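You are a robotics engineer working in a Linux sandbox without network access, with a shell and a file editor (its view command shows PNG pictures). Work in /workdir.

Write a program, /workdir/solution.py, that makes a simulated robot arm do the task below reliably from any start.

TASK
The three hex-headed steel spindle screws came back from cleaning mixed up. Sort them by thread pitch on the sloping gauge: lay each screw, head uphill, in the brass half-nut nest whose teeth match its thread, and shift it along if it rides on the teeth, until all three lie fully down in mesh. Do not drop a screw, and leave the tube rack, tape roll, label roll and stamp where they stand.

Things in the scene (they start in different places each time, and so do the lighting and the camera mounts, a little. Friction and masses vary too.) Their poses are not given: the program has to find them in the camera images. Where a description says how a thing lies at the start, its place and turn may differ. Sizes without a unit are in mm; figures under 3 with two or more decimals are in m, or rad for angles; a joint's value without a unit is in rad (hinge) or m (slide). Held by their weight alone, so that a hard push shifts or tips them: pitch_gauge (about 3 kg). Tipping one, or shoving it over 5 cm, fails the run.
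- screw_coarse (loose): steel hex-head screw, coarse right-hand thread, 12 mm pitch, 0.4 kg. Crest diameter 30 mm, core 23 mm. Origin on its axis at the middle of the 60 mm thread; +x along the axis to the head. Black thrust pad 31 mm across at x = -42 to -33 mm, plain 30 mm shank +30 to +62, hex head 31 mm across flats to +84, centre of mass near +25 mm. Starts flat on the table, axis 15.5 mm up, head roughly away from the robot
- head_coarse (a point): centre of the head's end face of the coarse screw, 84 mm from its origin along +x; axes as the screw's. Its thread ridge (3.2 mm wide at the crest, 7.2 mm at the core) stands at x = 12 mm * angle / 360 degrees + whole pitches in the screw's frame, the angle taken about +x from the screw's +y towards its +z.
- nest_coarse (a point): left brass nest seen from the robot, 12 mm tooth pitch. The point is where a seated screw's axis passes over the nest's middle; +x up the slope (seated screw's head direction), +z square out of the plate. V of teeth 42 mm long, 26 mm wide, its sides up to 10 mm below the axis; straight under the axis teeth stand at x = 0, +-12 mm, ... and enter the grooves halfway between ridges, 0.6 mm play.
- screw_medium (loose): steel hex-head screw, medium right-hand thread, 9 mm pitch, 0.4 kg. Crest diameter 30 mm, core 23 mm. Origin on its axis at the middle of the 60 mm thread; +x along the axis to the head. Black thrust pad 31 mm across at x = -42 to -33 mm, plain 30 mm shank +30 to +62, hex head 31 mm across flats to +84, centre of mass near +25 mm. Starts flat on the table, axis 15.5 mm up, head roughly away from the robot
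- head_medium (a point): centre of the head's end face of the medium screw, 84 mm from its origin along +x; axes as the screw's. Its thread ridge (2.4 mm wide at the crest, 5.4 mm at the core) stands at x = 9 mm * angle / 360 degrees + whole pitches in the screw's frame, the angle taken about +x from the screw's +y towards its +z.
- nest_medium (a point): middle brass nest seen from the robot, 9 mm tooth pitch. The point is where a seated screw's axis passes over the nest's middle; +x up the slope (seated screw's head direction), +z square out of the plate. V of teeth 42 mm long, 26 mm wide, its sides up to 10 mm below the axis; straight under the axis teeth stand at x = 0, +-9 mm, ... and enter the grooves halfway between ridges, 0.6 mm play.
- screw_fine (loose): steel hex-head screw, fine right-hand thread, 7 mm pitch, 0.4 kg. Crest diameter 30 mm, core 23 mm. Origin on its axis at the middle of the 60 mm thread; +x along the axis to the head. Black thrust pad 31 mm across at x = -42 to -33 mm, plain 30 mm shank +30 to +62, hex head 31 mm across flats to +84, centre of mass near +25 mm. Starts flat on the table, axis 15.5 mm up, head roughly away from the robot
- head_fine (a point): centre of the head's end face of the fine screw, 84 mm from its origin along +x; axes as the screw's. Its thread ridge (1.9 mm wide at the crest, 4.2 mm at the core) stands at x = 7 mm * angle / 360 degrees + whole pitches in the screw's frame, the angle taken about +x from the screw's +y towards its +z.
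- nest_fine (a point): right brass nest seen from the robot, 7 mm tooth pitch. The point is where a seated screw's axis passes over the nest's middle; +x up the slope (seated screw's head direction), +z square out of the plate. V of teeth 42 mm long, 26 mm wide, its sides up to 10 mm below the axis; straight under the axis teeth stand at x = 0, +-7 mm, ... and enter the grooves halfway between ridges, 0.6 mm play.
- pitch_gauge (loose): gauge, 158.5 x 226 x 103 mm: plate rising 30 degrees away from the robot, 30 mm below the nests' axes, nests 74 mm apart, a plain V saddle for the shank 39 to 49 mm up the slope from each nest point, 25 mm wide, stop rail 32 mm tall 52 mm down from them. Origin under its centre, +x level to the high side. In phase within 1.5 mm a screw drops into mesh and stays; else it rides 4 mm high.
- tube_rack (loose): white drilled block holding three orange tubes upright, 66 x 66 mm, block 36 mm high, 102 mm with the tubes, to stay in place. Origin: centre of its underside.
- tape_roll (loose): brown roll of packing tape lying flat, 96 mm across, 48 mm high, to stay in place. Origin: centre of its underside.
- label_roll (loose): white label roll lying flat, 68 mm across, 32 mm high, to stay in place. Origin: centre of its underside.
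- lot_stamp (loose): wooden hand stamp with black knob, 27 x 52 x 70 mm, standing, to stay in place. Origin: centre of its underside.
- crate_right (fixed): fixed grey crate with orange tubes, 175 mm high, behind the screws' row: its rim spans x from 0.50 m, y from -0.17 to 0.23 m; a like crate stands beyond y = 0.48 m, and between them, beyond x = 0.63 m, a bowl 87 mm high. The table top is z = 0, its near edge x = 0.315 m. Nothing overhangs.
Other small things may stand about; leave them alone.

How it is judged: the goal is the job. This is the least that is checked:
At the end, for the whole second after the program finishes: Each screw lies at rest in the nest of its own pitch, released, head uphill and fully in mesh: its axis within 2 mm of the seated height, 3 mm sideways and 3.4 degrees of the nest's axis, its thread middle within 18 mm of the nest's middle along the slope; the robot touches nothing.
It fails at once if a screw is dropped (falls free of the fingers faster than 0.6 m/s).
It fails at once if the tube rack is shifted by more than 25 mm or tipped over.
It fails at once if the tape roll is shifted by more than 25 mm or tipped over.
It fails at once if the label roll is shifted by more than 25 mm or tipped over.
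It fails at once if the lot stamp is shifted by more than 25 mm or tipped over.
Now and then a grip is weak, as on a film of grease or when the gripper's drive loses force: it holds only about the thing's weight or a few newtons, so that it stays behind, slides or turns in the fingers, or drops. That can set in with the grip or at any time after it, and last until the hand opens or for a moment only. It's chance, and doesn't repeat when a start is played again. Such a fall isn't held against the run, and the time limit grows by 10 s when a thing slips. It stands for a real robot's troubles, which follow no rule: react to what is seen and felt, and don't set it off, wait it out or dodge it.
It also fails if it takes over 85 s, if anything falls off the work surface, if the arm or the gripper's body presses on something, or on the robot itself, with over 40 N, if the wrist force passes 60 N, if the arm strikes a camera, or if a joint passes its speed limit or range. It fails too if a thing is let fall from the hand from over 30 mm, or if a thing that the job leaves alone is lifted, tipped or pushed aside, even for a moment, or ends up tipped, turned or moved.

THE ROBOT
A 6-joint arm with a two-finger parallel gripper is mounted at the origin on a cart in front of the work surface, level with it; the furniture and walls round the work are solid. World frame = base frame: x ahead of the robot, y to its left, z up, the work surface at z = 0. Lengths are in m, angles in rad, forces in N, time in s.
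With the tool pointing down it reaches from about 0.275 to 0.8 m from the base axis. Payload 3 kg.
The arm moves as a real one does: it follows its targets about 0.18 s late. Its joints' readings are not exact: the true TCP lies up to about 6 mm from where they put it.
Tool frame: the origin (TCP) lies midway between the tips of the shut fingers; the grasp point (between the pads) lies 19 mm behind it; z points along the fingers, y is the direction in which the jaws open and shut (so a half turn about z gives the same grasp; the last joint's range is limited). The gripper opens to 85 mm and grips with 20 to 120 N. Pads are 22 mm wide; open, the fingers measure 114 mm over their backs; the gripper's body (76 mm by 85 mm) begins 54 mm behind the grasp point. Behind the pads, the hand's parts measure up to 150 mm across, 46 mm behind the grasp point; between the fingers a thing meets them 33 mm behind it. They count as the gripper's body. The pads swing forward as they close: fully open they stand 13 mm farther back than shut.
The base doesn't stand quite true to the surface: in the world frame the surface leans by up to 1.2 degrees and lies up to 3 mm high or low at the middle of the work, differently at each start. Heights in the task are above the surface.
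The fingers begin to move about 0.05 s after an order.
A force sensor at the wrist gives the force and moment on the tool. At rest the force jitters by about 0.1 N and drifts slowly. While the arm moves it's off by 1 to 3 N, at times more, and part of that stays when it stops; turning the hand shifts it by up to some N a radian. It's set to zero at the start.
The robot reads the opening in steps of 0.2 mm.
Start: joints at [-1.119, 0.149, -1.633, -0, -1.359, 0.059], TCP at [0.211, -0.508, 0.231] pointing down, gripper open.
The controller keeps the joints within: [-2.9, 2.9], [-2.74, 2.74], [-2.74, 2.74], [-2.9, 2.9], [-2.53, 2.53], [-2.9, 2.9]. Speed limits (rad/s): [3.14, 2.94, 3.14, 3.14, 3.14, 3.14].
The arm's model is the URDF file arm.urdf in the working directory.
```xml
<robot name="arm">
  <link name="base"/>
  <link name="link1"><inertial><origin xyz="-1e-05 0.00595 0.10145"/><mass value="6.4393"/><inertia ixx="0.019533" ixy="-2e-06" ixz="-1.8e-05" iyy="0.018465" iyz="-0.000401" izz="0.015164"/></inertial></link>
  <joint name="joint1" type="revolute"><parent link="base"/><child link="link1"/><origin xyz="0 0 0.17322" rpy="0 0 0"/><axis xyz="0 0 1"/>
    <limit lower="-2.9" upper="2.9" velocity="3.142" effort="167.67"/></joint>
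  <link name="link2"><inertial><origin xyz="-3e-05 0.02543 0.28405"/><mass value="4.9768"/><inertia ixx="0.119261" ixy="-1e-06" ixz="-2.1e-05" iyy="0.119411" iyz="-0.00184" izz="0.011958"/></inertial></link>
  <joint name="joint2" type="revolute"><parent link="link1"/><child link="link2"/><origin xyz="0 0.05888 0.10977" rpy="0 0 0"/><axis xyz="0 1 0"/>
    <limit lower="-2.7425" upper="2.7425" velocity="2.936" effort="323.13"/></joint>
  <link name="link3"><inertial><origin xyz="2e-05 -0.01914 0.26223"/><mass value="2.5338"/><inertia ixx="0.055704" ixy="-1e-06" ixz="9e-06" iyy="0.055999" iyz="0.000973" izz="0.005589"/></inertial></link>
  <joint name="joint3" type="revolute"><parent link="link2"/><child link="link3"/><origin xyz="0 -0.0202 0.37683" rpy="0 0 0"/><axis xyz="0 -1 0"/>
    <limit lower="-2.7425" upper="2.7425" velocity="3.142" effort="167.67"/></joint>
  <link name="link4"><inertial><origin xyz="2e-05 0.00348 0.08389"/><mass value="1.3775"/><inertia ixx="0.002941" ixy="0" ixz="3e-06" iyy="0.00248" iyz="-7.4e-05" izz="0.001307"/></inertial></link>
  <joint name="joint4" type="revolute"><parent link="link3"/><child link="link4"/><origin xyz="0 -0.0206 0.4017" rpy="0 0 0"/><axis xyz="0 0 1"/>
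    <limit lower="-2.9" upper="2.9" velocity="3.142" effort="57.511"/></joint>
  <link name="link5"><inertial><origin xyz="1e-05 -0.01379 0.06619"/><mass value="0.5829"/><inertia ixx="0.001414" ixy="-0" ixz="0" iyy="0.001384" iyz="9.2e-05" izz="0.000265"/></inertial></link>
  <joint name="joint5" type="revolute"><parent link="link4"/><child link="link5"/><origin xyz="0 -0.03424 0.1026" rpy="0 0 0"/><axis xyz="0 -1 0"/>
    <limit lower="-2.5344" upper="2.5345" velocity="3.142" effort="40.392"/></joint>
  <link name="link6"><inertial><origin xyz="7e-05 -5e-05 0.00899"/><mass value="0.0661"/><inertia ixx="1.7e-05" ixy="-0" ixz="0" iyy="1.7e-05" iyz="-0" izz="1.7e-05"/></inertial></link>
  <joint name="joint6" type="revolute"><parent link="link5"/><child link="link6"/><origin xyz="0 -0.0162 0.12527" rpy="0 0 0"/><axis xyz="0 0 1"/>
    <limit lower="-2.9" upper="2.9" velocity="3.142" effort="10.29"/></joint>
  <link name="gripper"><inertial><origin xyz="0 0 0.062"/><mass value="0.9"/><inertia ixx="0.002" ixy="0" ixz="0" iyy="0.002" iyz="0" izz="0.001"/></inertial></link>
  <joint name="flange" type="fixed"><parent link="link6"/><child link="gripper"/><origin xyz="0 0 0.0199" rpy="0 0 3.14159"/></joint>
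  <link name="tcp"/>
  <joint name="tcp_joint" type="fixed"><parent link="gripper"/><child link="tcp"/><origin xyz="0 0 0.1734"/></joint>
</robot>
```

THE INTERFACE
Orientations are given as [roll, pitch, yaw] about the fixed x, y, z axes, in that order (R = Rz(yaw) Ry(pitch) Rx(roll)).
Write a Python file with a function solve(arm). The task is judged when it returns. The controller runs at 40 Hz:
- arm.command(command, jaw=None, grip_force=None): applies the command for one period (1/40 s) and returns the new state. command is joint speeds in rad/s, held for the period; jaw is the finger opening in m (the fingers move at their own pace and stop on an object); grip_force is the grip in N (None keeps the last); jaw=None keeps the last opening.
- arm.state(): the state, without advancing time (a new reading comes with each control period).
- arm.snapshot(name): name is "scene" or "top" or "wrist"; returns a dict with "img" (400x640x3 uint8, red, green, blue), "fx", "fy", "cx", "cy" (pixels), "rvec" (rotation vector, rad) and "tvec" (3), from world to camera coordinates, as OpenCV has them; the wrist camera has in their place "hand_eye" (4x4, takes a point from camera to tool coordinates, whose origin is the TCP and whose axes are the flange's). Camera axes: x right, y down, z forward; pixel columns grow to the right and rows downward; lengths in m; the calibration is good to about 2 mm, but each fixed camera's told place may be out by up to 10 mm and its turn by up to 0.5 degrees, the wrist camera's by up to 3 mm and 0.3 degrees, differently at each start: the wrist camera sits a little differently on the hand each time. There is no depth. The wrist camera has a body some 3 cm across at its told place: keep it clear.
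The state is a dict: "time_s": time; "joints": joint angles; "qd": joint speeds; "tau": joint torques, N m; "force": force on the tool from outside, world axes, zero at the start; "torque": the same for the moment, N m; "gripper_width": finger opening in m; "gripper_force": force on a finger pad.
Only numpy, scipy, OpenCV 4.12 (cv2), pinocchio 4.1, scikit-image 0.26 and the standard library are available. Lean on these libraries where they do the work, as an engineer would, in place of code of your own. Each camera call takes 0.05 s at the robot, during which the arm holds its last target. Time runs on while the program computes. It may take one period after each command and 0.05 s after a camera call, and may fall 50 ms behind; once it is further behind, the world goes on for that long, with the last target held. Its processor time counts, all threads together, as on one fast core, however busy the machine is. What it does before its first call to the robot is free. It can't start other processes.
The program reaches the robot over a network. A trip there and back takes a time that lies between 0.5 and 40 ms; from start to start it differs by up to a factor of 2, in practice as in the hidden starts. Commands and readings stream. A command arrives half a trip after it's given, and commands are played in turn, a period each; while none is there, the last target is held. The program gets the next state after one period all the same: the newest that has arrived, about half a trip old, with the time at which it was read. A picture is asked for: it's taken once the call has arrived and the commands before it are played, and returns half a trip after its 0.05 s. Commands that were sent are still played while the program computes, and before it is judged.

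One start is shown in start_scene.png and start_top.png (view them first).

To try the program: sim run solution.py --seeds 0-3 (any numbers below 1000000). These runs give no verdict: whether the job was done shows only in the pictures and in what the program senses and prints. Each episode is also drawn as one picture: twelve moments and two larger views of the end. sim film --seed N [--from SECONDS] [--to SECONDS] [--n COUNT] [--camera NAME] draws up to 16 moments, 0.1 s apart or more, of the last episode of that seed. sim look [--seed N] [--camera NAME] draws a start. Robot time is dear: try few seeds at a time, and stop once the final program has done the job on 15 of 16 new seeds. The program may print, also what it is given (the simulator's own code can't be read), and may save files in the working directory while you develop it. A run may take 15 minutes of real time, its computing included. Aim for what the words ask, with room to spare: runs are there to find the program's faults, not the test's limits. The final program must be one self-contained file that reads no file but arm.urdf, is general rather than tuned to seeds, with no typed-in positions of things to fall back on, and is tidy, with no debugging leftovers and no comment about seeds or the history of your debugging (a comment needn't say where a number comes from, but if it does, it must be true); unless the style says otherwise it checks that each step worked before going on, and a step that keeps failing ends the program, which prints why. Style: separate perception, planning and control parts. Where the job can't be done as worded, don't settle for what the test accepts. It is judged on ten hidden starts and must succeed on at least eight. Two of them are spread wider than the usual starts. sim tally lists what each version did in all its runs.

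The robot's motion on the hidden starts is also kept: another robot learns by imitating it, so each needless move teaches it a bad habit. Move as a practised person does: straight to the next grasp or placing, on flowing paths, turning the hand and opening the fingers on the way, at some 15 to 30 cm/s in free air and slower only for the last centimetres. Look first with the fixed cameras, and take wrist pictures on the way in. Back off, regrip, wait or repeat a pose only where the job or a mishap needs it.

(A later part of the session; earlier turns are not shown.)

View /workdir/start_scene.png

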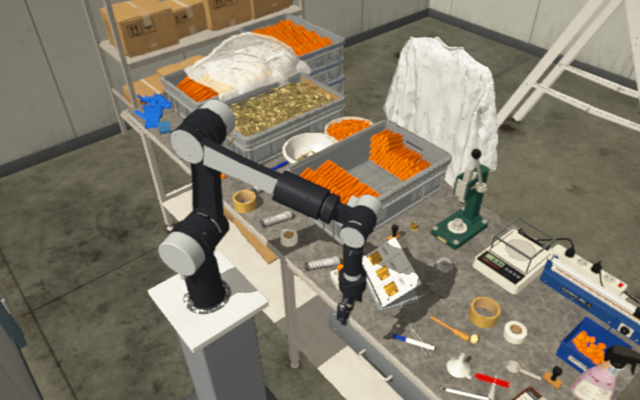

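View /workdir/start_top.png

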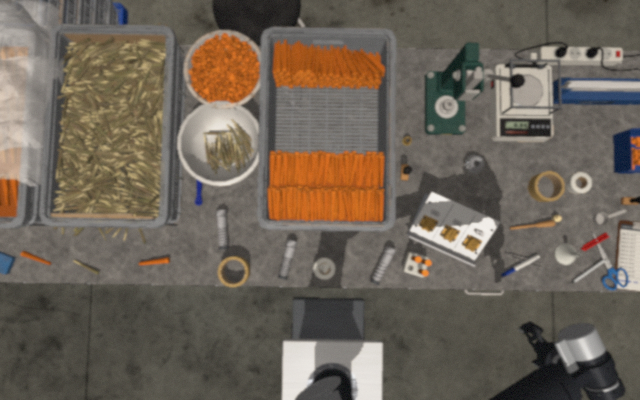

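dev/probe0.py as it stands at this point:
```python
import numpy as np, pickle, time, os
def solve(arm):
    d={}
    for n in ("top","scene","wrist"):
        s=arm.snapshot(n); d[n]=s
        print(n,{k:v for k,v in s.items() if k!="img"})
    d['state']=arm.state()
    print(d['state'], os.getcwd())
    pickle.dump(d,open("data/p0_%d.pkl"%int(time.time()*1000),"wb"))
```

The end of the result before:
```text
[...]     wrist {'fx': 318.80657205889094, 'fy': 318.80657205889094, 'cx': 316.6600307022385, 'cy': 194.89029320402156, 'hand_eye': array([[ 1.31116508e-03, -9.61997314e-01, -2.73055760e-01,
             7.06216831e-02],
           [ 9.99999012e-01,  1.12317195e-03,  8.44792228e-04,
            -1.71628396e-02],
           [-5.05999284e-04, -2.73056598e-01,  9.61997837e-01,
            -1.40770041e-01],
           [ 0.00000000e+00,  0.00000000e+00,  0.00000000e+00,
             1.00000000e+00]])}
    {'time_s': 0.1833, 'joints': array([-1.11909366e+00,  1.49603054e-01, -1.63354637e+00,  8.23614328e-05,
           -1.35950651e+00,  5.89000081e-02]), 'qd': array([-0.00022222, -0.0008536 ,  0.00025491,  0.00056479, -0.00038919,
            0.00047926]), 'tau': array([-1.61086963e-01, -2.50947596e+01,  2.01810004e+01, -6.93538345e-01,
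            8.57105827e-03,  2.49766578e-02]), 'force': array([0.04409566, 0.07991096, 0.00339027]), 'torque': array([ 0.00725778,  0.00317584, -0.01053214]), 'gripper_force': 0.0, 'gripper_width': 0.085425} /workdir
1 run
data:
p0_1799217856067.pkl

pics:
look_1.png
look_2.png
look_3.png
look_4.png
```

```bash
cd /workdir; mkdir -p data/look; time (for s in $(seq 0 39); do p=$(sim look --seed $s --camera top | awk '{print $2}'); mv $p data/look/top_$s.png; done); python - <<'E'
import cv2,numpy as np
for b in range(2):
    ims=[cv2.resize(cv2.imread(f"data/look/top_{s}.png")[150:300,150:530],None,fx=1.4,fy=1.4,interpolation=cv2.INTER_CUBIC) for s in range(b*18,b*18+18)]
    for i,im in enumerate(ims): cv2.putText(im,str(b*18+i),(5,20),0,0.7,(0,0,255),2)
    cv2.imwrite(f"data/m{b}.png",np.vstack([np.hstack(ims[i*3:i*3+3]) for i in range(6)]))
E
```

```text

real	6m46.068s
user	0m3.718s
sys	0m1.703s
```

View /workdir/data/m0.png

View /workdir/data/m1.png

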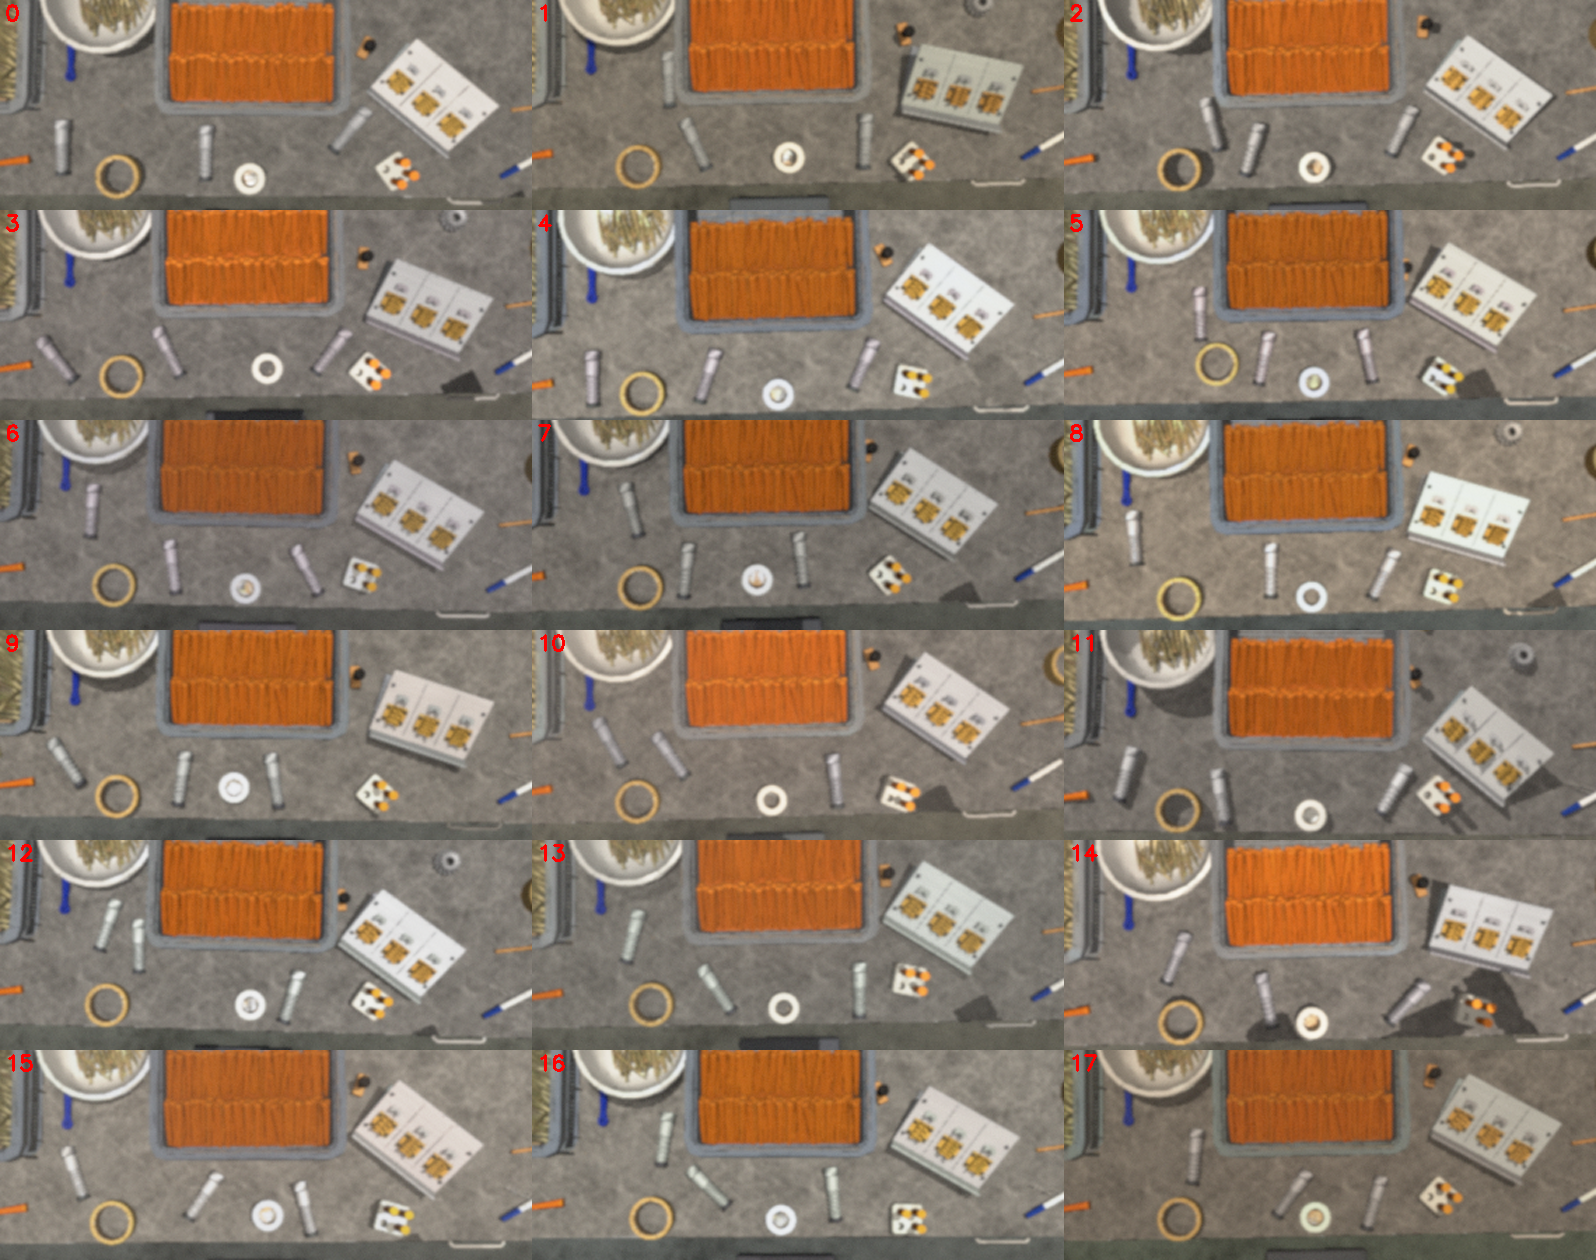

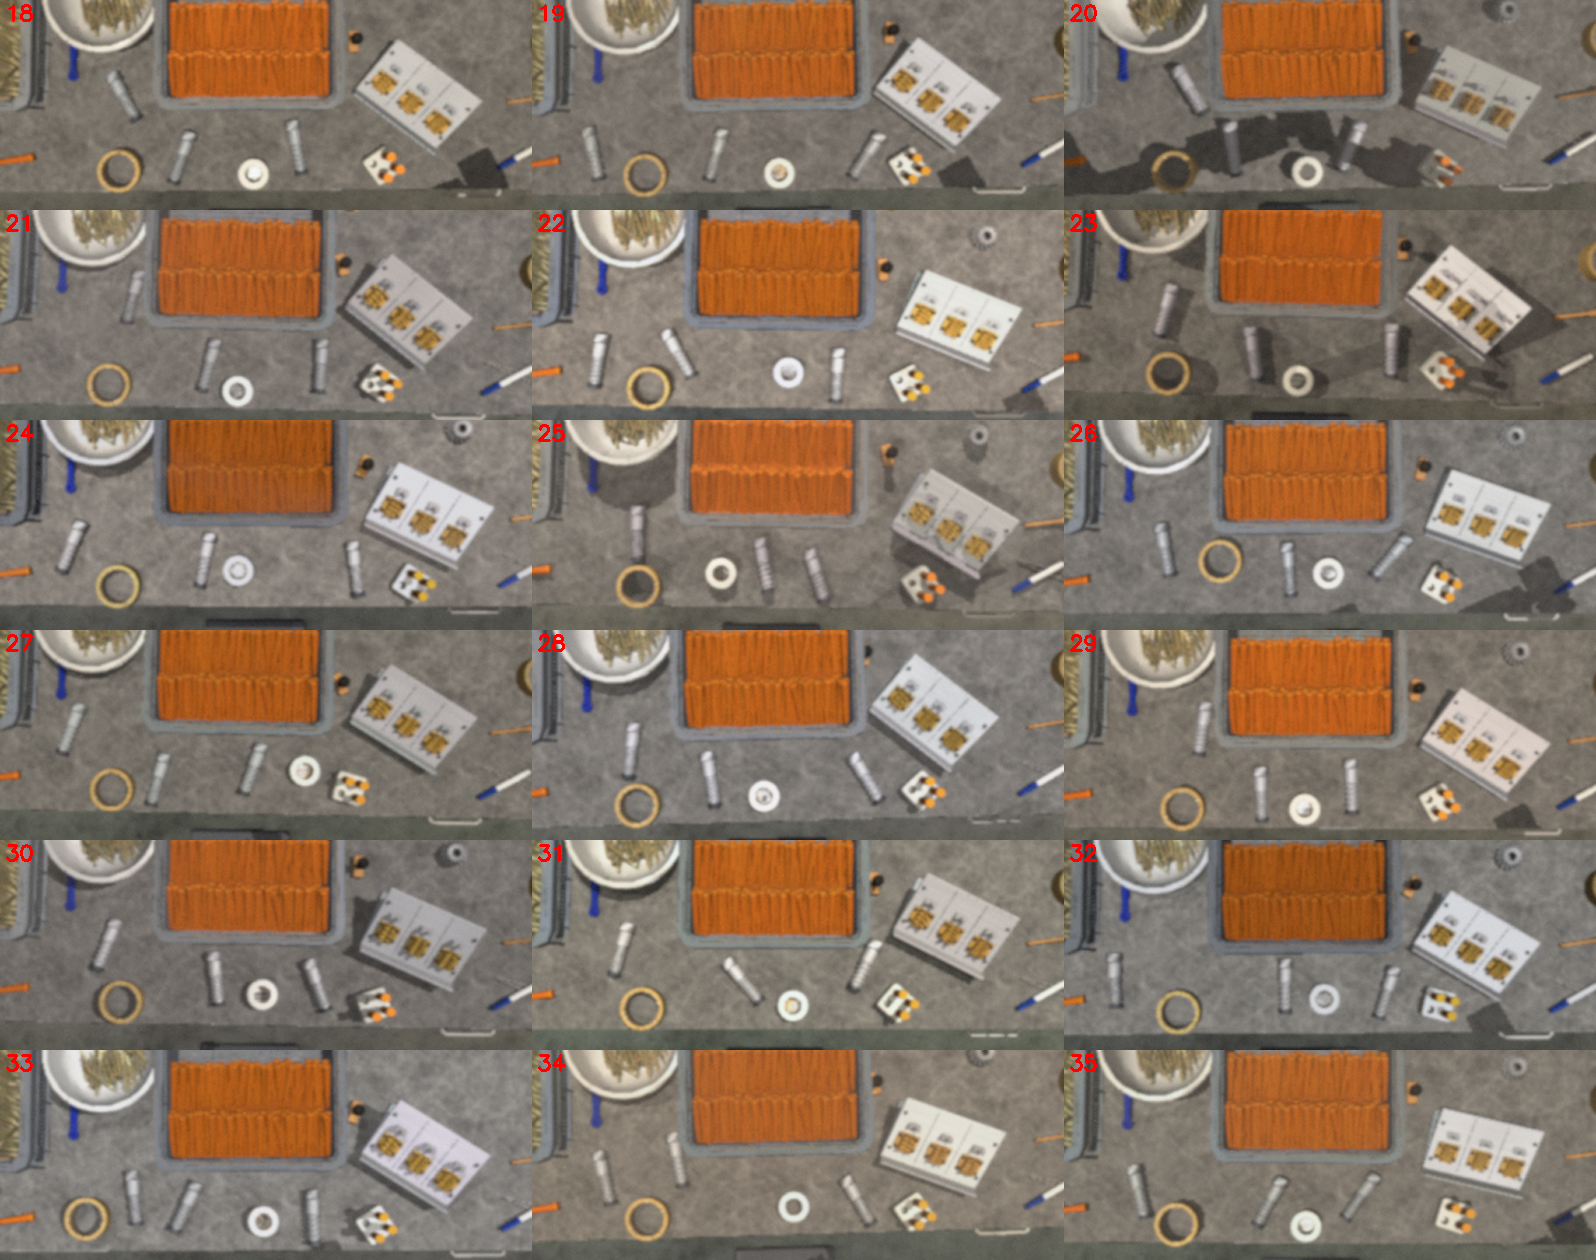

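```bash
cd /workdir; cat > dev/probe0.py <<'E'
import numpy as np, pickle, time, os
def solve(arm):
    d={}
    for n in ("top","scene","wrist"):
        s=arm.snapshot(n); d[n]=s
    print(np.round(d['wrist']['hand_eye'][:3].ravel(),4), d['wrist']['fx'])
    d['state']=arm.state()
    f="data/p0_%d.pkl"%int(time.time()*1000); print(f)
    pickle.dump(d,open(f,"wb"))
E
mv data/p0_*.pkl data/s0.pkl
for s in 1 12 20 3; do sim run dev/probe0.py --seeds $s | tail -5; mv data/p0_*.pkl data/s$s.pkl; done
cat > dev/rect.py <<'E'
import cv2,numpy as np,pickle,sys
def rect(s,z=0.0155,res=0.001):
    xs=np.arange(0.70,0.28,-res); ys=np.arange(0.55,-0.6,-res)
    X,Y=np.meshgrid(xs,ys,indexing='ij')
    R=cv2.Rodrigues(s['rvec'])[0]
    P=np.stack([X,Y,np.full_like(X,z)],-1)@R.T+s['tvec']
    u=s['fx']*P[...,0]/P[...,2]+s['cx']; v=s['fy']*P[...,1]/P[...,2]+s['cy']
    im=cv2.remap(s['img'][...,::-1],u.astype('f4'),v.astype('f4'),cv2.INTER_CUBIC)
    for x in np.arange(0.3,0.71,0.1):
        for y in np.arange(-0.5,0.51,0.1): cv2.drawMarker(im,(int((0.55-y)/res),int((0.7-x)/res)),(0,255,0),0,7)
    cv2.rectangle(im,(int(0.32/res),0),(int(0.72/res),int(0.2/res)),(255,0,0),1)
    print(-R.T@s['tvec'])
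    return im
cv2.imwrite("data/r.png",np.vstack([rect(pickle.load(open(f"data/s{s}.pkl","rb"))['top']) for s in (1,12,3)]))
E
python dev/rect.py
```

View /workdir/data/r.png

```text
  printed:
    [ 1.300e-03 -9.620e-01 -2.731e-01  7.060e-02  1.000e+00  1.100e-03
      8.000e-04 -1.720e-02 -5.000e-04 -2.731e-01  9.620e-01 -1.408e-01] 318.80657205889094
    data/p0_1799218398363.pkl
1 run
  printed:
    [ 1.300e-03 -9.620e-01 -2.731e-01  7.060e-02  1.000e+00  1.100e-03
      8.000e-04 -1.720e-02 -5.000e-04 -2.731e-01  9.620e-01 -1.408e-01] 318.80657205889094
    data/p0_1799218412572.pkl
1 run
  printed:
    [ 1.300e-03 -9.620e-01 -2.731e-01  7.060e-02  1.000e+00  1.100e-03
      8.000e-04 -1.720e-02 -5.000e-04 -2.731e-01  9.620e-01 -1.408e-01] 318.80657205889094
    data/p0_1799218427551.pkl
1 run
  printed:
    [ 1.300e-03 -9.620e-01 -2.731e-01  7.060e-02  1.000e+00  1.100e-03
      8.000e-04 -1.720e-02 -5.000e-04 -2.731e-01  9.620e-01 -1.408e-01] 318.80657205889094
    data/p0_1799218445423.pkl
1 run
[0.52311704 0.05440522 1.38320608]
[0.46283604 0.05626413 1.41188263]
[0.47683757 0.03517153 1.40542704]
```

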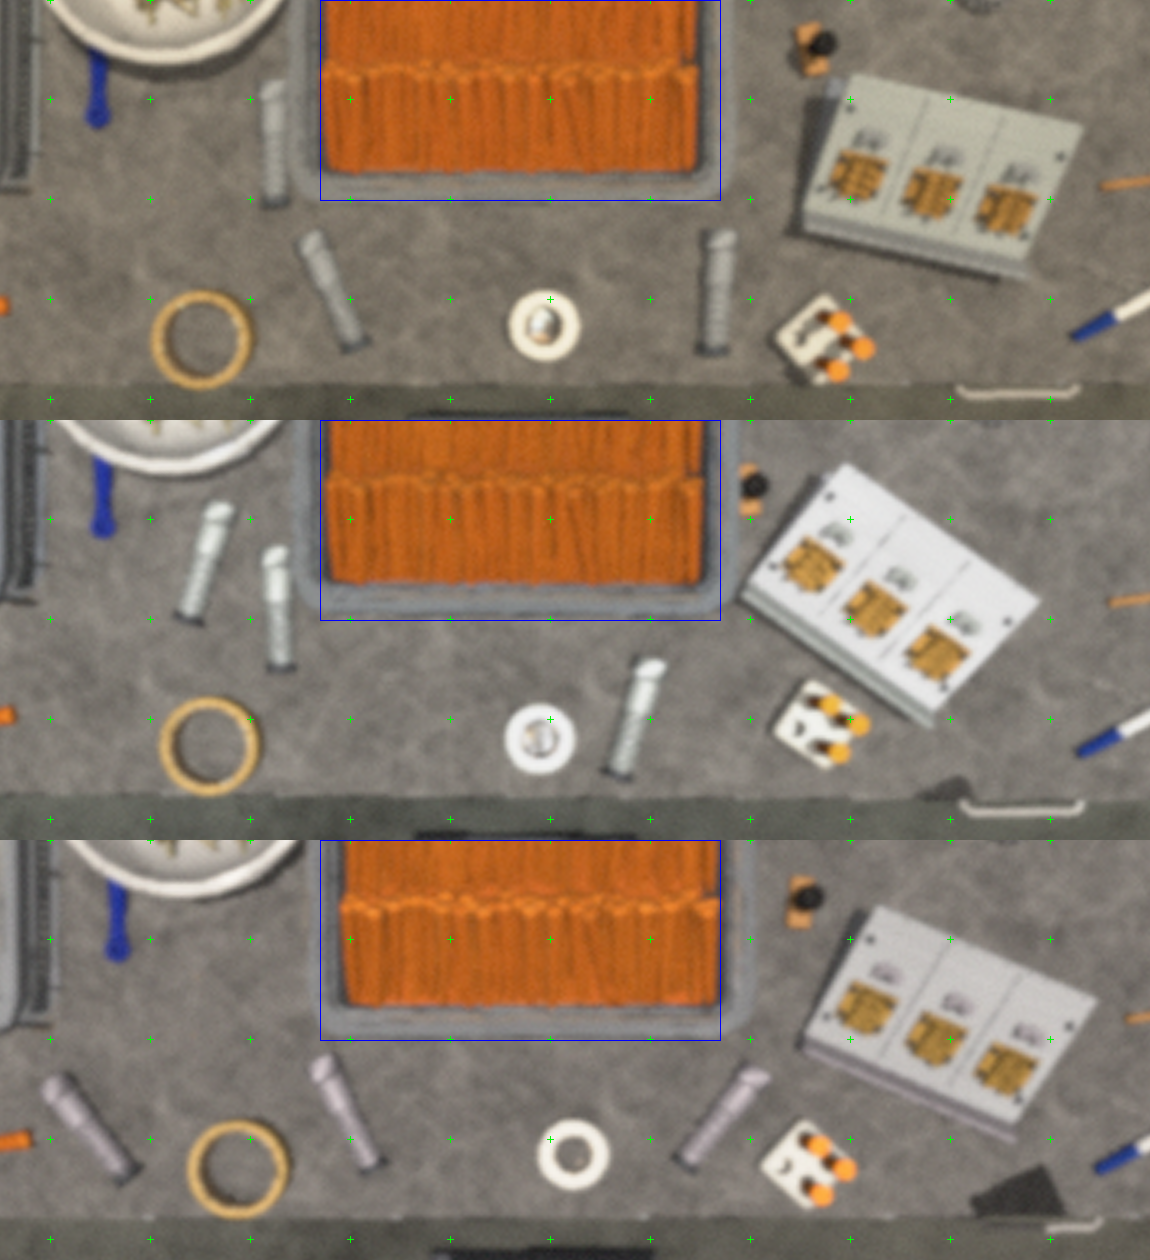

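```bash
cd /workdir; cat > dev/probe1.py <<'E'
import numpy as np, pickle, time, pinocchio as pin
from scipy.spatial.transform import Rotation as Rot, Slerp
m=pin.buildModelFromUrdf("arm.urdf"); dd=m.createData(); fid=m.getFrameId("tcp")
def fk(q):
    pin.framesForwardKinematics(m,dd,np.array(q)); return dd.oMf[fid].homogeneous.copy()
def ik(T,q):
    q=q.copy()
    for i in range(50):
        C=fk(q); e=np.r_[T[:3,3]-C[:3,3],pin.log3(T[:3,:3]@C[:3,:3].T)]
        if np.linalg.norm(e)<1e-6: break
        J=pin.computeFrameJacobian(m,dd,q,fid,pin.LOCAL_WORLD_ALIGNED)
        q+=np.linalg.solve(J.T@J+1e-6*np.eye(6),J.T@e)*min(1,0.3/np.linalg.norm(e))
    return q
def pose(p,yaw,lean=0):
    ax=np.array([np.cos(yaw)*np.cos(lean),np.sin(yaw)*np.cos(lean),np.sin(lean)])
    y=np.array([-np.sin(yaw),np.cos(yaw),0]); x=-ax
    T=np.eye(4); T[:3,:3]=np.c_[x,y,np.cross(x,y)]; T[:3,3]=p; return T
def solve(arm):
    log=[];shots=[]
    st=arm.state(); q=st['joints'].copy(); print(fk(q).round(3))
    def cmd(qn,jaw=None,f=None):
        nonlocal q
        s=arm.command((qn-q)*40,jaw,f); q=qn; log.append(dict(s,qt=q.copy())); return s
    def snap(tag):
        t0=arm.state()['time_s']; s=arm.snapshot("wrist"); s['tag']=tag; s['state']=arm.state(); s['t0']=t0; s['n']=len(log); s['T']=fk(s['state']['joints']); shots.append(s)
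    def move(T,dur,jaw=None,snaps=()):
        T0=fk(q); sl=Slerp([0,1],Rot.from_matrix([T0[:3,:3],T[:3,:3]])); n=int(dur*40)
        for i in range(1,n+1):
            u=i/n; u=u**3*(10-15*u+6*u*u); C=np.eye(4); C[:3,:3]=sl(u).as_matrix(); C[:3,3]=T0[:3,3]*(1-u)+T[:3,3]*u
            cmd(ik(C,q),jaw)
            if i in snaps: snap("mv%d"%i)
    def wait(t,jaw=None,f=None):
        for i in range(int(t*40)): cmd(q,jaw,f)
    top=arm.snapshot("top"); snap("start")
    gy=np.radians(-21); nest=np.array([0.505,-0.368,0.075]); G=pose(nest,gy,np.radians(30)); ax=-G[:3,0]; n=-G[:3,2]
    move(pose(nest+0.03*ax+0.15*n,gy,np.radians(30)),1.6,0.05,(32,)); wait(0.5); snap("g150")
    move(pose(nest+0.03*ax+0.06*n,gy,np.radians(30)),0.8); wait(0.5); snap("g60")
    move(pose(nest+0.03*ax+0.17*n,gy,np.radians(30)),0.8)
    sy=np.radians(26); g=np.array([0.437,0.205,0])
    move(pose([0.40,0.2,0.22],sy),2.5,None,(50,)); wait(0.5); snap("s220")
    move(pose(g+[-0.01,0,0.10],sy),1.0); wait(0.5); snap("s100")
    move(pose(g+[0,0,0.05],sy),0.6); wait(0.5); snap("s50")
    move(pose([0.40,0.2,0.12],sy),0.8); wait(0.5); snap("s120")
    pickle.dump(dict(log=log,shots=shots,top=top),open("data/p1.pkl","wb"))
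E
sim run dev/probe1.py --seeds 3; python - <<'E'
import pickle,cv2,numpy as np
d=pickle.load(open("data/p1.pkl","rb"))
ims=[s['img'][...,::-1].copy() for s in d['shots']]
for im,s in zip(ims,d['shots']): cv2.putText(im,s['tag'],(5,20),0,0.7,(0,0,255),2); print(s['tag'],s['t0'],s['state']['time_s'],d['log'][min(s['n'],len(d['log'])-1)]['time_s'],s['state']['joints'].round(2))
cv2.imwrite("data/r.png",np.vstack([np.hstack(ims[i*3:i*3+3]) for i in range(3)]))
E
```

View /workdir/data/r.png

```text
seed 3: ran (13.03 s)
  peaks (forces smoothed over 0.04 s; joint_speed as a share of its limit): {'wrist_N': 1.37, 'joint_speed': 0.86}
  printed:
    [[ 0.383 -0.924 -0.     0.21 ]
     [-0.924 -0.383  0.001 -0.508]
     [-0.001 -0.    -1.     0.231]
     [ 0.     0.     0.     1.   ]]
seed 3 drawn, picture: /workdir/pics/film_6_3.png
1 run
start 0.0583 0.125 0.15 [-1.12  0.15 -1.63  0.   -1.36  0.06]
mv32 0.925 0.9833 1.0083 [-1.06  0.11 -1.68  0.23 -1.33  0.89]
g150 2.2833 2.35 2.375 [-0.68 -0.14 -2.01  0.22 -0.78  2.7 ]
g60 3.65 3.7083 3.7333 [-0.65  0.07 -1.98  0.25 -0.61  2.68]
mv50 5.7583 5.825 5.85 [-0.2  -0.4  -2.16  0.01 -1.07  2.89]
s220 7.575 7.6333 7.6583 [ 0.54 -0.12 -1.93 -0.   -1.33  2.9 ]
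s100 9.1333 9.2 9.225 [ 0.52  0.08 -1.99 -0.   -1.07  2.88]
s50 10.3 10.3667 10.3917 [ 0.51  0.17 -2.   -0.   -0.97  2.87]
s120 11.6667 11.7333 11.6667 [ 0.54 -0.02 -2.04 -0.   -1.12  2.9 ]
```

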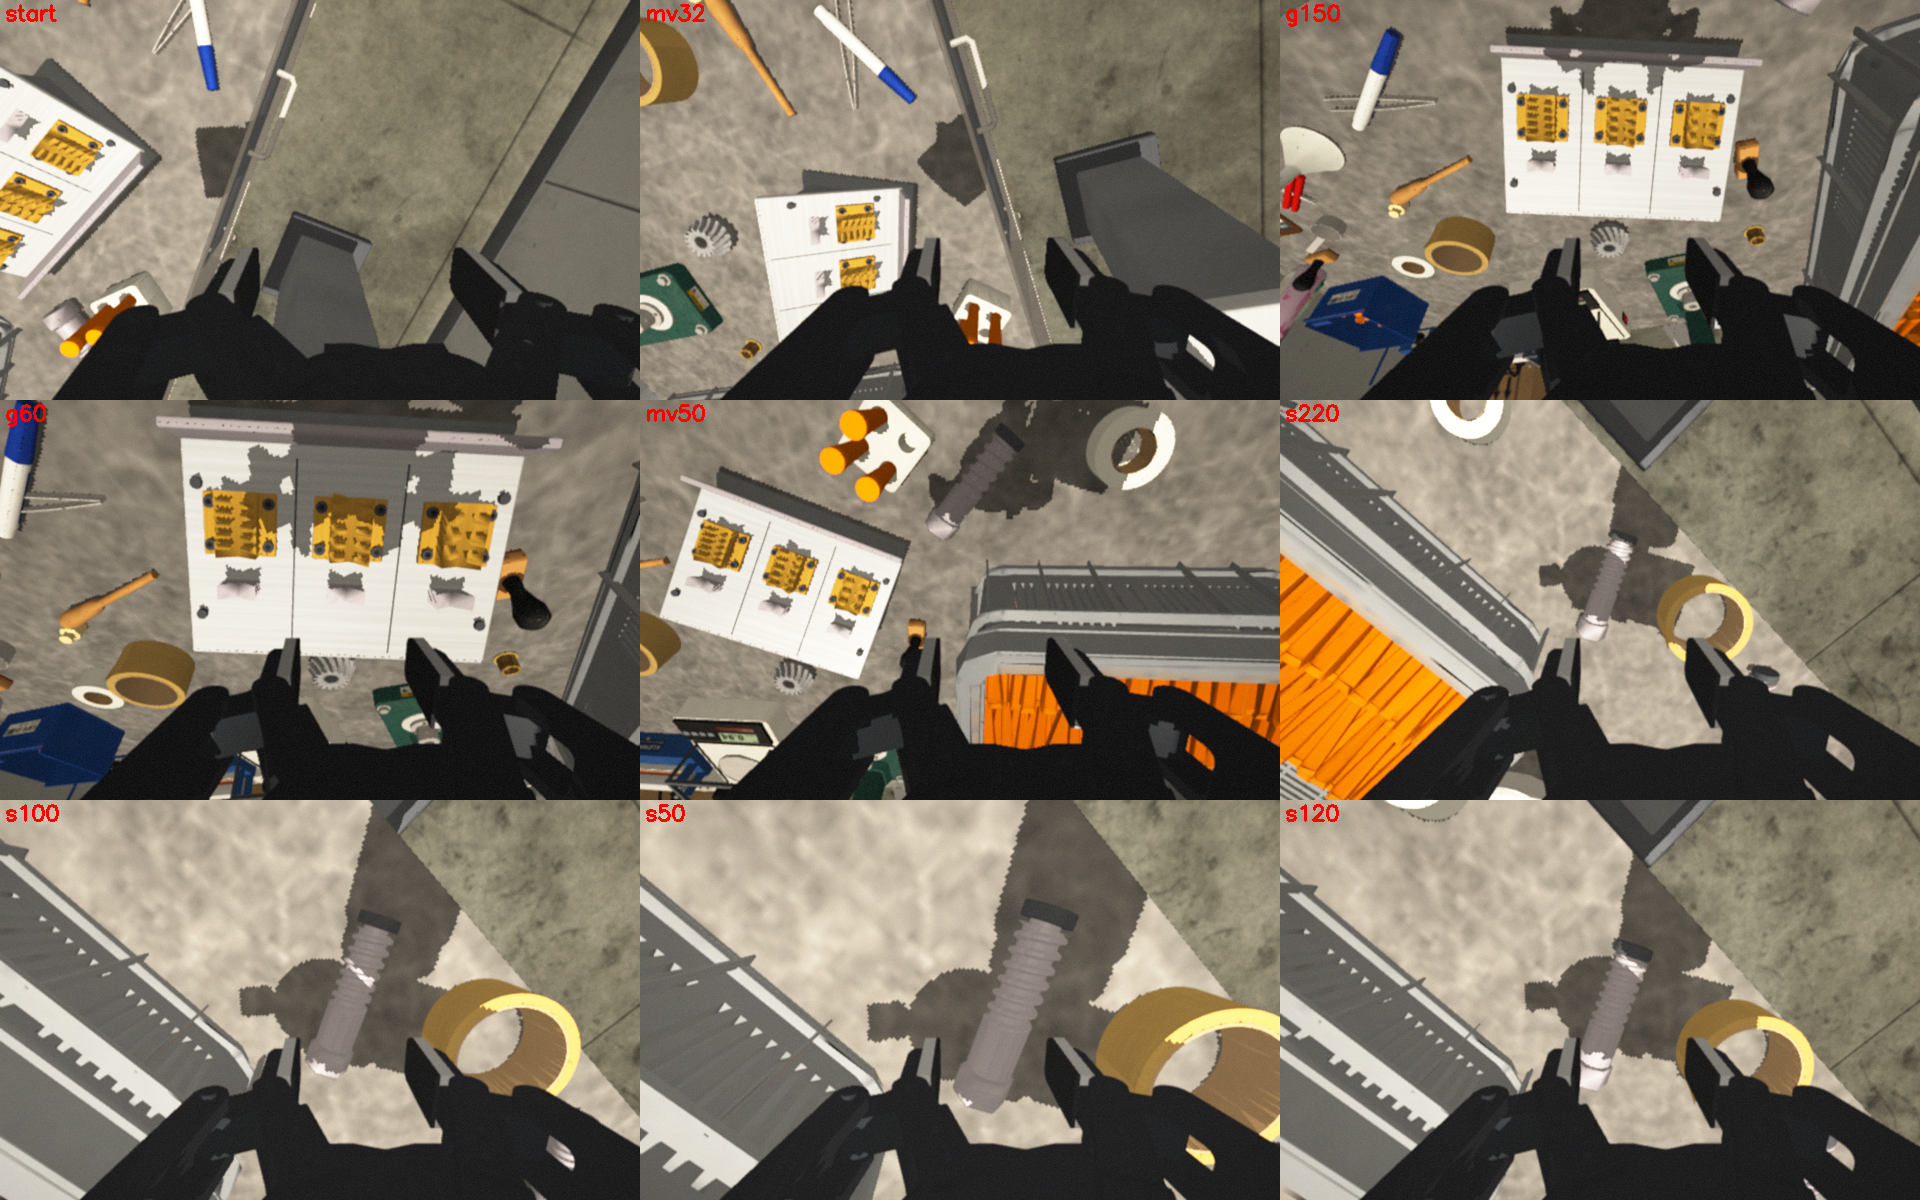

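```bash
cd /workdir; python - <<'E'
import pickle,cv2,numpy as np
d=pickle.load(open("data/p1.pkl","rb"))
S={s['tag']:s for s in d['shots']}
def ray(s,u,v):
    C=s['T']@s['hand_eye']; r=C[:3,:3]@np.array([(u-s['cx'])/s['fx'],(v-s['cy'])/s['fy'],1]); return C[:3,3],r/np.linalg.norm(r)
for uv in((410,112),(338,297)):
    o,r=ray(S['s50'],*uv); print(o+r*(0.0155-o[2])/r[2])
def tri(obs):
    A=np.zeros((3,3));b=np.zeros(3)
    for t,u,v in obs:
        o,r=ray(S[t],u,v);M=np.eye(3)-np.outer(r,r);A+=M;b+=M@o
    return np.linalg.solve(A,b)
print(tri([('g150',262,118),('g60',240,125),('mv50',82,146)]),tri([('g150',341,122),('g60',349,132),('mv50',150,169)]),tri([('g150',418,125),('g60',456,136),('mv50',216,193)]))
a=cv2.resize(S['s50']['img'][80:330,280:470,::-1],None,fx=4,fy=4,interpolation=cv2.INTER_CUBIC)
b=cv2.resize(S['g60']['img'][20:270,170:530,::-1],None,fx=4,fy=4,interpolation=cv2.INTER_CUBIC)
cv2.imwrite("data/r.png",np.hstack([a,b]))
L=d['log']; t=np.array([l['time_s'] for l in L]); q=np.array([l['joints'] for l in L]); qt=np.array([l['qt'] for l in L])
np.set_printoptions(linewidth=200,suppress=True,precision=4)
print(np.c_[t,q[:,5],qt[:,5],[l['qd'][5] for l in L],q[:,0],qt[:,0],[l['gripper_width'] for l in L]][:86])
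E
```

View /workdir/data/r.png

```text
[0.36678819 0.18156979 0.0155    ]
[0.47267535 0.23504598 0.0155    ]
[ 0.49708192 -0.45170442 -0.00757361] [ 0.526007   -0.36557478  0.00223234] [ 0.55704534 -0.2841225   0.00586127]
[[ 0.15    0.0589  0.059  -0.0005 -1.1191 -1.1191  0.0854]
 [ 0.175   0.0589  0.0596  0.     -1.1191 -1.119   0.0854]
 [ 0.2     0.0589  0.0611 -0.0007 -1.1191 -1.1189  0.084 ]
 [ 0.225   0.0589  0.064   0.     -1.1191 -1.1187  0.081 ]
 [ 0.25    0.0589  0.0686 -0.0004 -1.1191 -1.1184  0.0776]
 [ 0.275   0.0589  0.0753 -0.0005 -1.1191 -1.1179  0.0744]
 [ 0.3     0.0589  0.0843 -0.0004 -1.1191 -1.1172  0.071 ]
 [ 0.325   0.0598  0.0958  0.0924 -1.1191 -1.1164  0.0675]
 [ 0.35    0.0626  0.1101  0.1212 -1.1191 -1.1153  0.0639]
 [ 0.375   0.0662  0.1273  0.1687 -1.1191 -1.1141  0.0603]
 [ 0.4     0.0713  0.1476  0.2305 -1.1191 -1.1127  0.0567]
 [ 0.425   0.0781  0.1709  0.3002 -1.1191 -1.1111  0.0529]
 [ 0.45    0.0866  0.1975  0.3715 -1.1191 -1.1093  0.0505]
 [ 0.475   0.0972  0.2272  0.4596 -1.1191 -1.1073  0.05  ]
 [ 0.5     0.1101  0.2601  0.5546 -1.119  -1.1051  0.05  ]
 [ 0.525   0.1255  0.2962  0.6565 -1.1185 -1.1028  0.05  ]
 [ 0.55    0.1435  0.3354  0.7619 -1.1177 -1.1002  0.05  ]
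 [ 0.575   0.1643  0.3776  0.8733 -1.1165 -1.0975  0.05  ]
 [ 0.6     0.1879  0.4227  0.986  -1.1152 -1.0946  0.05  ]
 [ 0.625   0.2145  0.4707  1.1015 -1.1136 -1.0915  0.05  ]
 [ 0.65    0.244   0.5213  1.2179 -1.1117 -1.0882  0.05  ]
 [ 0.675   0.2765  0.5745  1.3341 -1.1097 -1.0847  0.05  ]
 [ 0.7     0.3119  0.6301  1.4489 -1.1075 -1.0809  0.05  ]
 [ 0.725   0.3502  0.6878  1.5626 -1.105  -1.0767  0.05  ]
 [ 0.75    0.3914  0.7477  1.6734 -1.1024 -1.0722  0.05  ]
 [ 0.775   0.4353  0.8094  1.7801 -1.0996 -1.0672  0.05  ]
 [ 0.8     0.4819  0.8728  1.884  -1.0965 -1.0618  0.05  ]
 [ 0.825   0.5311  0.9378  1.9823 -1.0932 -1.0558  0.05  ]
 [ 0.85    0.5827  1.0042  2.0753 -1.0897 -1.0491  0.05  ]
 [ 0.875   0.6367  1.0718  2.1632 -1.0858 -1.0418  0.05  ]
 [ 0.9     0.6928  1.1405  2.2469 -1.0815 -1.0337  0.05  ]
 [ 0.925   0.7509  1.2101  2.3231 -1.0769 -1.0247  0.05  ]
 [ 1.0083  0.9521  1.2805  2.176  -1.0582 -1.015   0.05  ]
 [ 1.0333  1.0034  1.3515  1.8671 -1.0524 -1.0043  0.05  ]
 [ 1.0583  1.0492  1.4232  1.7795 -1.047  -0.9926  0.05  ]
 [ 1.0833  1.0953  1.4952  1.8515 -1.0419 -0.9801  0.05  ]
 [ 1.1083  1.1438  1.5674  1.9712 -1.0364 -0.9666  0.05  ]
 [ 1.1333  1.1957  1.6398  2.1056 -1.0303 -0.9522  0.05  ]
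 [ 1.1583  1.2509  1.712   2.2362 -1.0231 -0.9371  0.05  ]
 [ 1.1833  1.3093  1.784   2.3532 -1.0149 -0.9213  0.05  ]
 [ 1.2083  1.3705  1.8555  2.4544 -1.0056 -0.9049  0.05  ]
 [ 1.2333  1.4341  1.9262  2.5361 -0.9951 -0.888   0.05  ]
 [ 1.2583  1.4994  1.9958  2.5991 -0.9836 -0.8709  0.05  ]
 [ 1.2833  1.5662  2.064   2.6463 -0.971  -0.8538  0.05  ]
 [ 1.3083  1.6339  2.1305  2.6767 -0.9576 -0.8367  0.05  ]
 [ 1.3333  1.7022  2.1948  2.691  -0.9433 -0.8199  0.05  ]
 [ 1.3583  1.7707  2.2565  2.6911 -0.9284 -0.8036  0.05  ]
 [ 1.3833  1.839   2.3153  2.6755 -0.913  -0.7879  0.05  ]
 [ 1.4083  1.9067  2.3707  2.6453 -0.8971 -0.7731  0.05  ]
 [ 1.4333  1.9735  2.4224  2.6001 -0.881  -0.7592  0.05  ]
 [ 1.4583  2.0389  2.47    2.5408 -0.8647 -0.7464  0.05  ]
 [ 1.4833  2.1026  2.5132  2.4657 -0.8486 -0.7348  0.05  ]
 [ 1.5083  2.1642  2.5519  2.3748 -0.8326 -0.7245  0.05  ]
 [ 1.5333  2.2233  2.5859  2.2698 -0.8171 -0.7154  0.05  ]
 [ 1.5583  2.2796  2.6151  2.1531 -0.8022 -0.7076  0.05  ]
 [ 1.5833  2.3327  2.6396  2.0229 -0.7879 -0.7011  0.05  ]
 [ 1.6083  2.3823  2.6596  1.8791 -0.7745 -0.6958  0.05  ]
 [ 1.6333  2.4282  2.6752  1.7288 -0.762  -0.6917  0.05  ]
 [ 1.6583  2.4702  2.6868  1.5705 -0.7505 -0.6886  0.05  ]
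 [ 1.6833  2.5081  2.6949  1.4088 -0.7401 -0.6864  0.05  ]
 [ 1.7083  2.5418  2.7     1.2449 -0.7308 -0.6851  0.05  ]
 [ 1.7333  2.5714  2.7027  1.0823 -0.7226 -0.6844  0.05  ]
 [ 1.7583  2.5969  2.7038  0.9245 -0.7156 -0.6841  0.05  ]
 [ 1.7833  2.6184  2.7039  0.7755 -0.7096 -0.6841  0.05  ]
 [ 1.8083  2.6364  2.7039  0.636  -0.7047 -0.6841  0.05  ]
 [ 1.8333  2.6509  2.7039  0.5132 -0.7007 -0.6841  0.05  ]
 [ 1.8583  2.6626  2.7039  0.4085 -0.6976 -0.6841  0.05  ]
 [ 1.8833  2.6719  2.7039  0.3212 -0.6952 -0.6841  0.05  ]
 [ 1.9083  2.6791  2.7039  0.2553 -0.6934 -0.6841  0.05  ]
 [ 1.9333  2.6849  2.7039  0.1995 -0.692  -0.6841  0.05  ]
 [ 1.9583  2.6893  2.7039  0.1532 -0.6909 -0.6841  0.05  ]
 [ 1.9833  2.6928  2.7039  0.1175 -0.6901 -0.6841  0.05  ]
 [ 2.0083  2.6954  2.7039  0.0907 -0.6894 -0.6841  0.05  ]
 [ 2.0333  2.6974  2.7039  0.0696 -0.6888 -0.6841  0.05  ]
 [ 2.0583  2.699   2.7039  0.0528 -0.6882 -0.6841  0.05  ]
 [ 2.0833  2.7001  2.7039  0.0406 -0.6878 -0.6841  0.05  ]
 [ 2.1083  2.701   2.7039  0.0302 -0.6874 -0.6841  0.05  ]
 [ 2.1333  2.7017  2.7039  0.023  -0.687  -0.6841  0.05  ]
 [ 2.1583  2.7022  2.7039  0.0176 -0.6867 -0.6841  0.05  ]
 [ 2.1833  2.7026  2.7039  0.0131 -0.6864 -0.6841  0.05  ]
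 [ 2.2083  2.7029  2.7039  0.0106 -0.6861 -0.6841  0.05  ]
 [ 2.2333  2.7031  2.7039  0.0084 -0.6859 -0.6841  0.05  ]
 [ 2.2583  2.7033  2.7039  0.0063 -0.6856 -0.6841  0.05  ]
 [ 2.2833  2.7035  2.7039  0.004  -0.6854 -0.6841  0.05  ]
 [ 2.375   2.7037  2.7039  0.0014 -0.6848 -0.6841  0.05  ]
 [ 2.4     2.7038  2.7039  0.0017 -0.6847 -0.684   0.05  ]]
```

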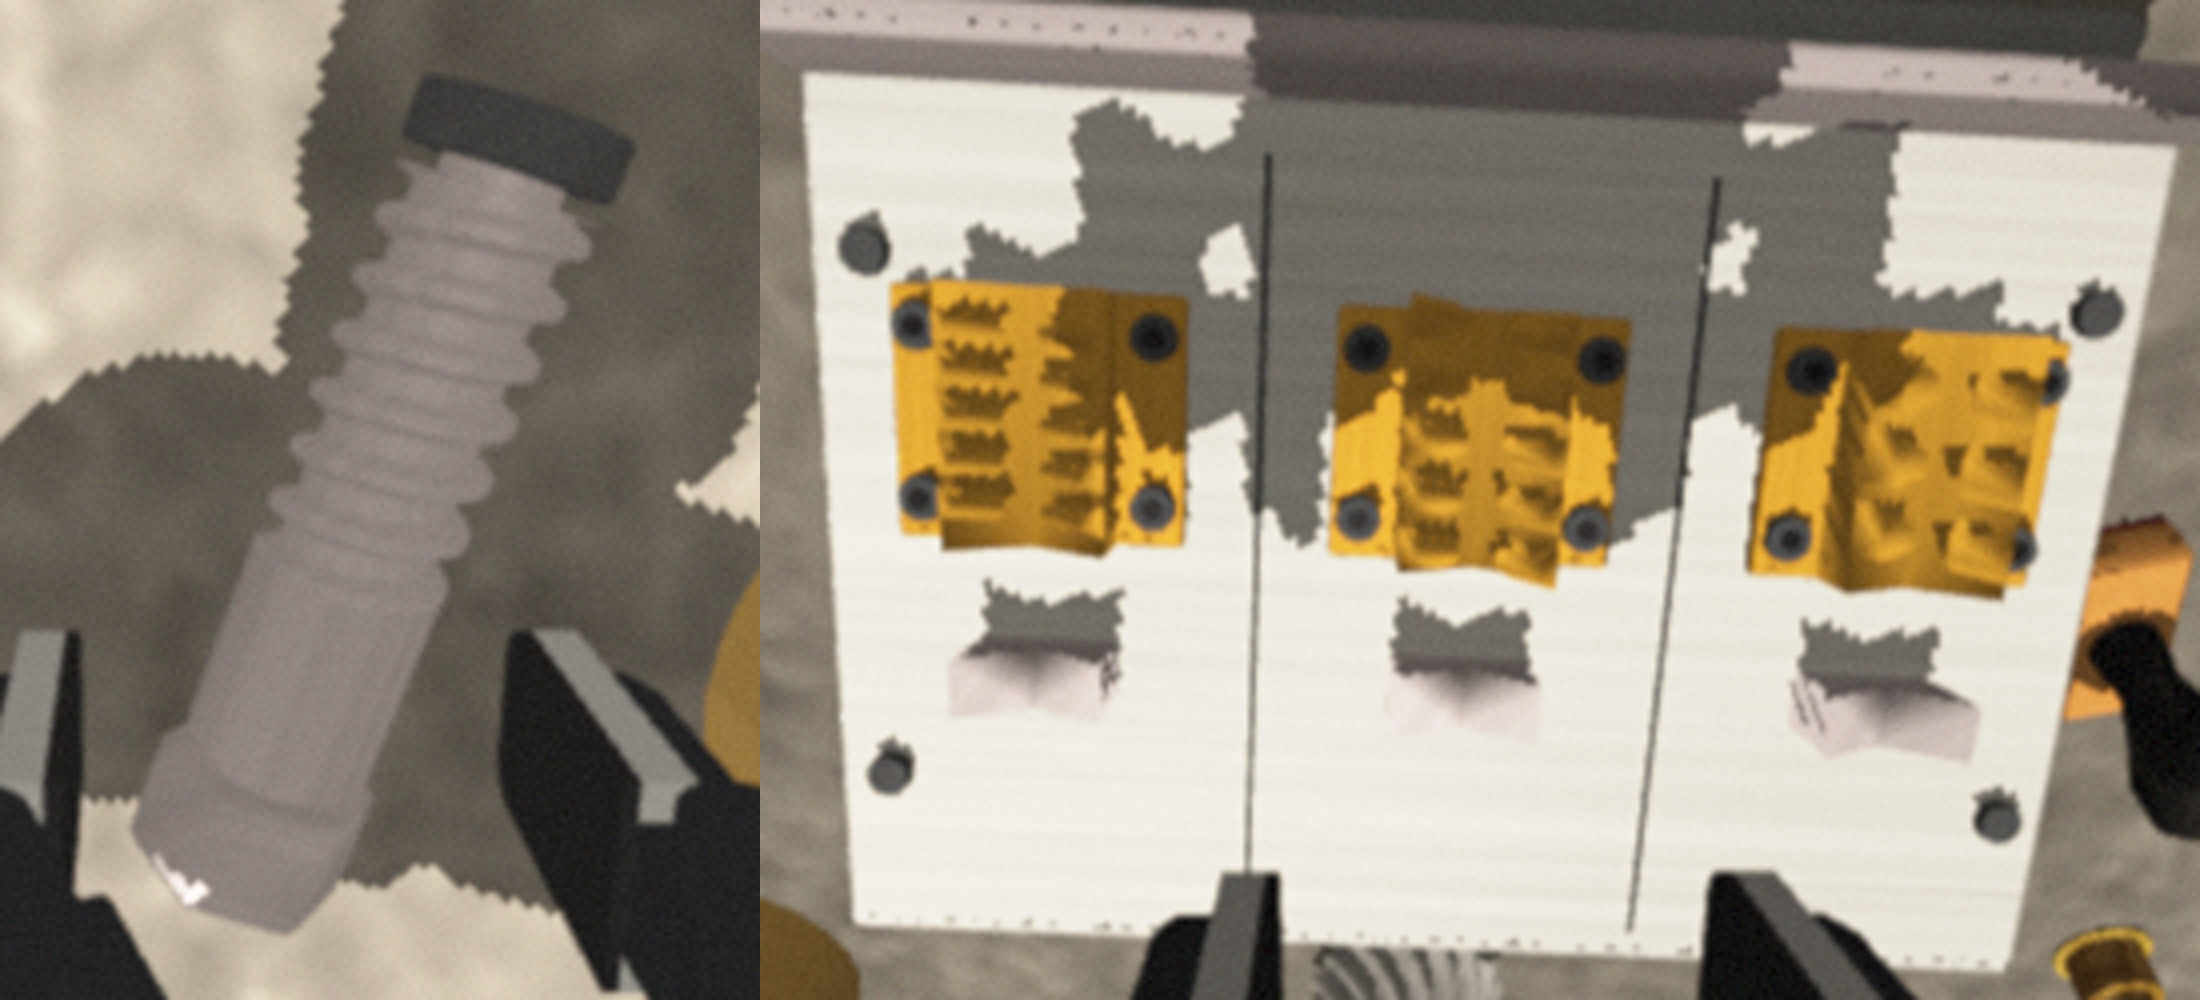

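```bash
cd /workdir; python - <<'E'
import pickle,cv2,numpy as np
from scipy.optimize import least_squares
from scipy.spatial.transform import Rotation as Rot
np.set_printoptions(linewidth=200,suppress=True,precision=4)
d=pickle.load(open("data/p1.pkl","rb"))
s={s['tag']:s for s in d['shots']}['g60']
uv=np.array([(912,325),(1153,338),(918,497),(1152,508),(1366,348),(1602,360),(1358,517),(1585,528),(1811,371),(2050,382),(1787,539),(2018,550),(864,248),(2098,313),(890,770),(1997,818)],float)
uv=(uv-[760,0]+.5)/4-.5+[170,20]
C=np.linalg.inv(s['T']@s['hand_eye'])
def f(p):
    a,b,c,x0,x1=p[6:]
    P=[(sx*a,y+sy*b,0) for y in(-.074,0,.074) for sx in(-1,1) for sy in(-1,1)]+[(x,sy*c,-0.003) for x in(x0,x1) for sy in(-1,1)]
    W=Rot.from_euler('xyz',p[3:6]).apply(P)+p[:3]; c=W@C[:3,:3].T+C[:3,3]
    return (c[:,:2]/c[:,2:]*s['fx']+[s['cx'],s['cy']]-uv).ravel()
r=least_squares(f,[.51,-.36,.05,0,-.52,-.36,.015,.02,.1,-.03,.06]); print(r.x,np.degrees(r.x[3:6]),r.fun)
E
```

```text
[ 0.4946 -0.3593  0.0496  0.0205 -0.5264 -0.4212  0.0139  0.0197  0.1016 -0.0255  0.064 ] [  1.1727 -30.1604 -24.135 ] [-0.3082 -0.0225 -0.0275 -0.1915 -0.0052 -0.116  -0.0895 -0.048  -0.3198  0.004   0.3625  0.0418 -0.4696  0.1681  0.4056  0.198   0.3304 -0.0503 -0.5681  0.1952  0.336  -0.1191 -0.5634 -0.1266
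  0.1877  0.1115  0.2309 -0.0789  0.2829 -0.0662  0.2567  0.1046]
```

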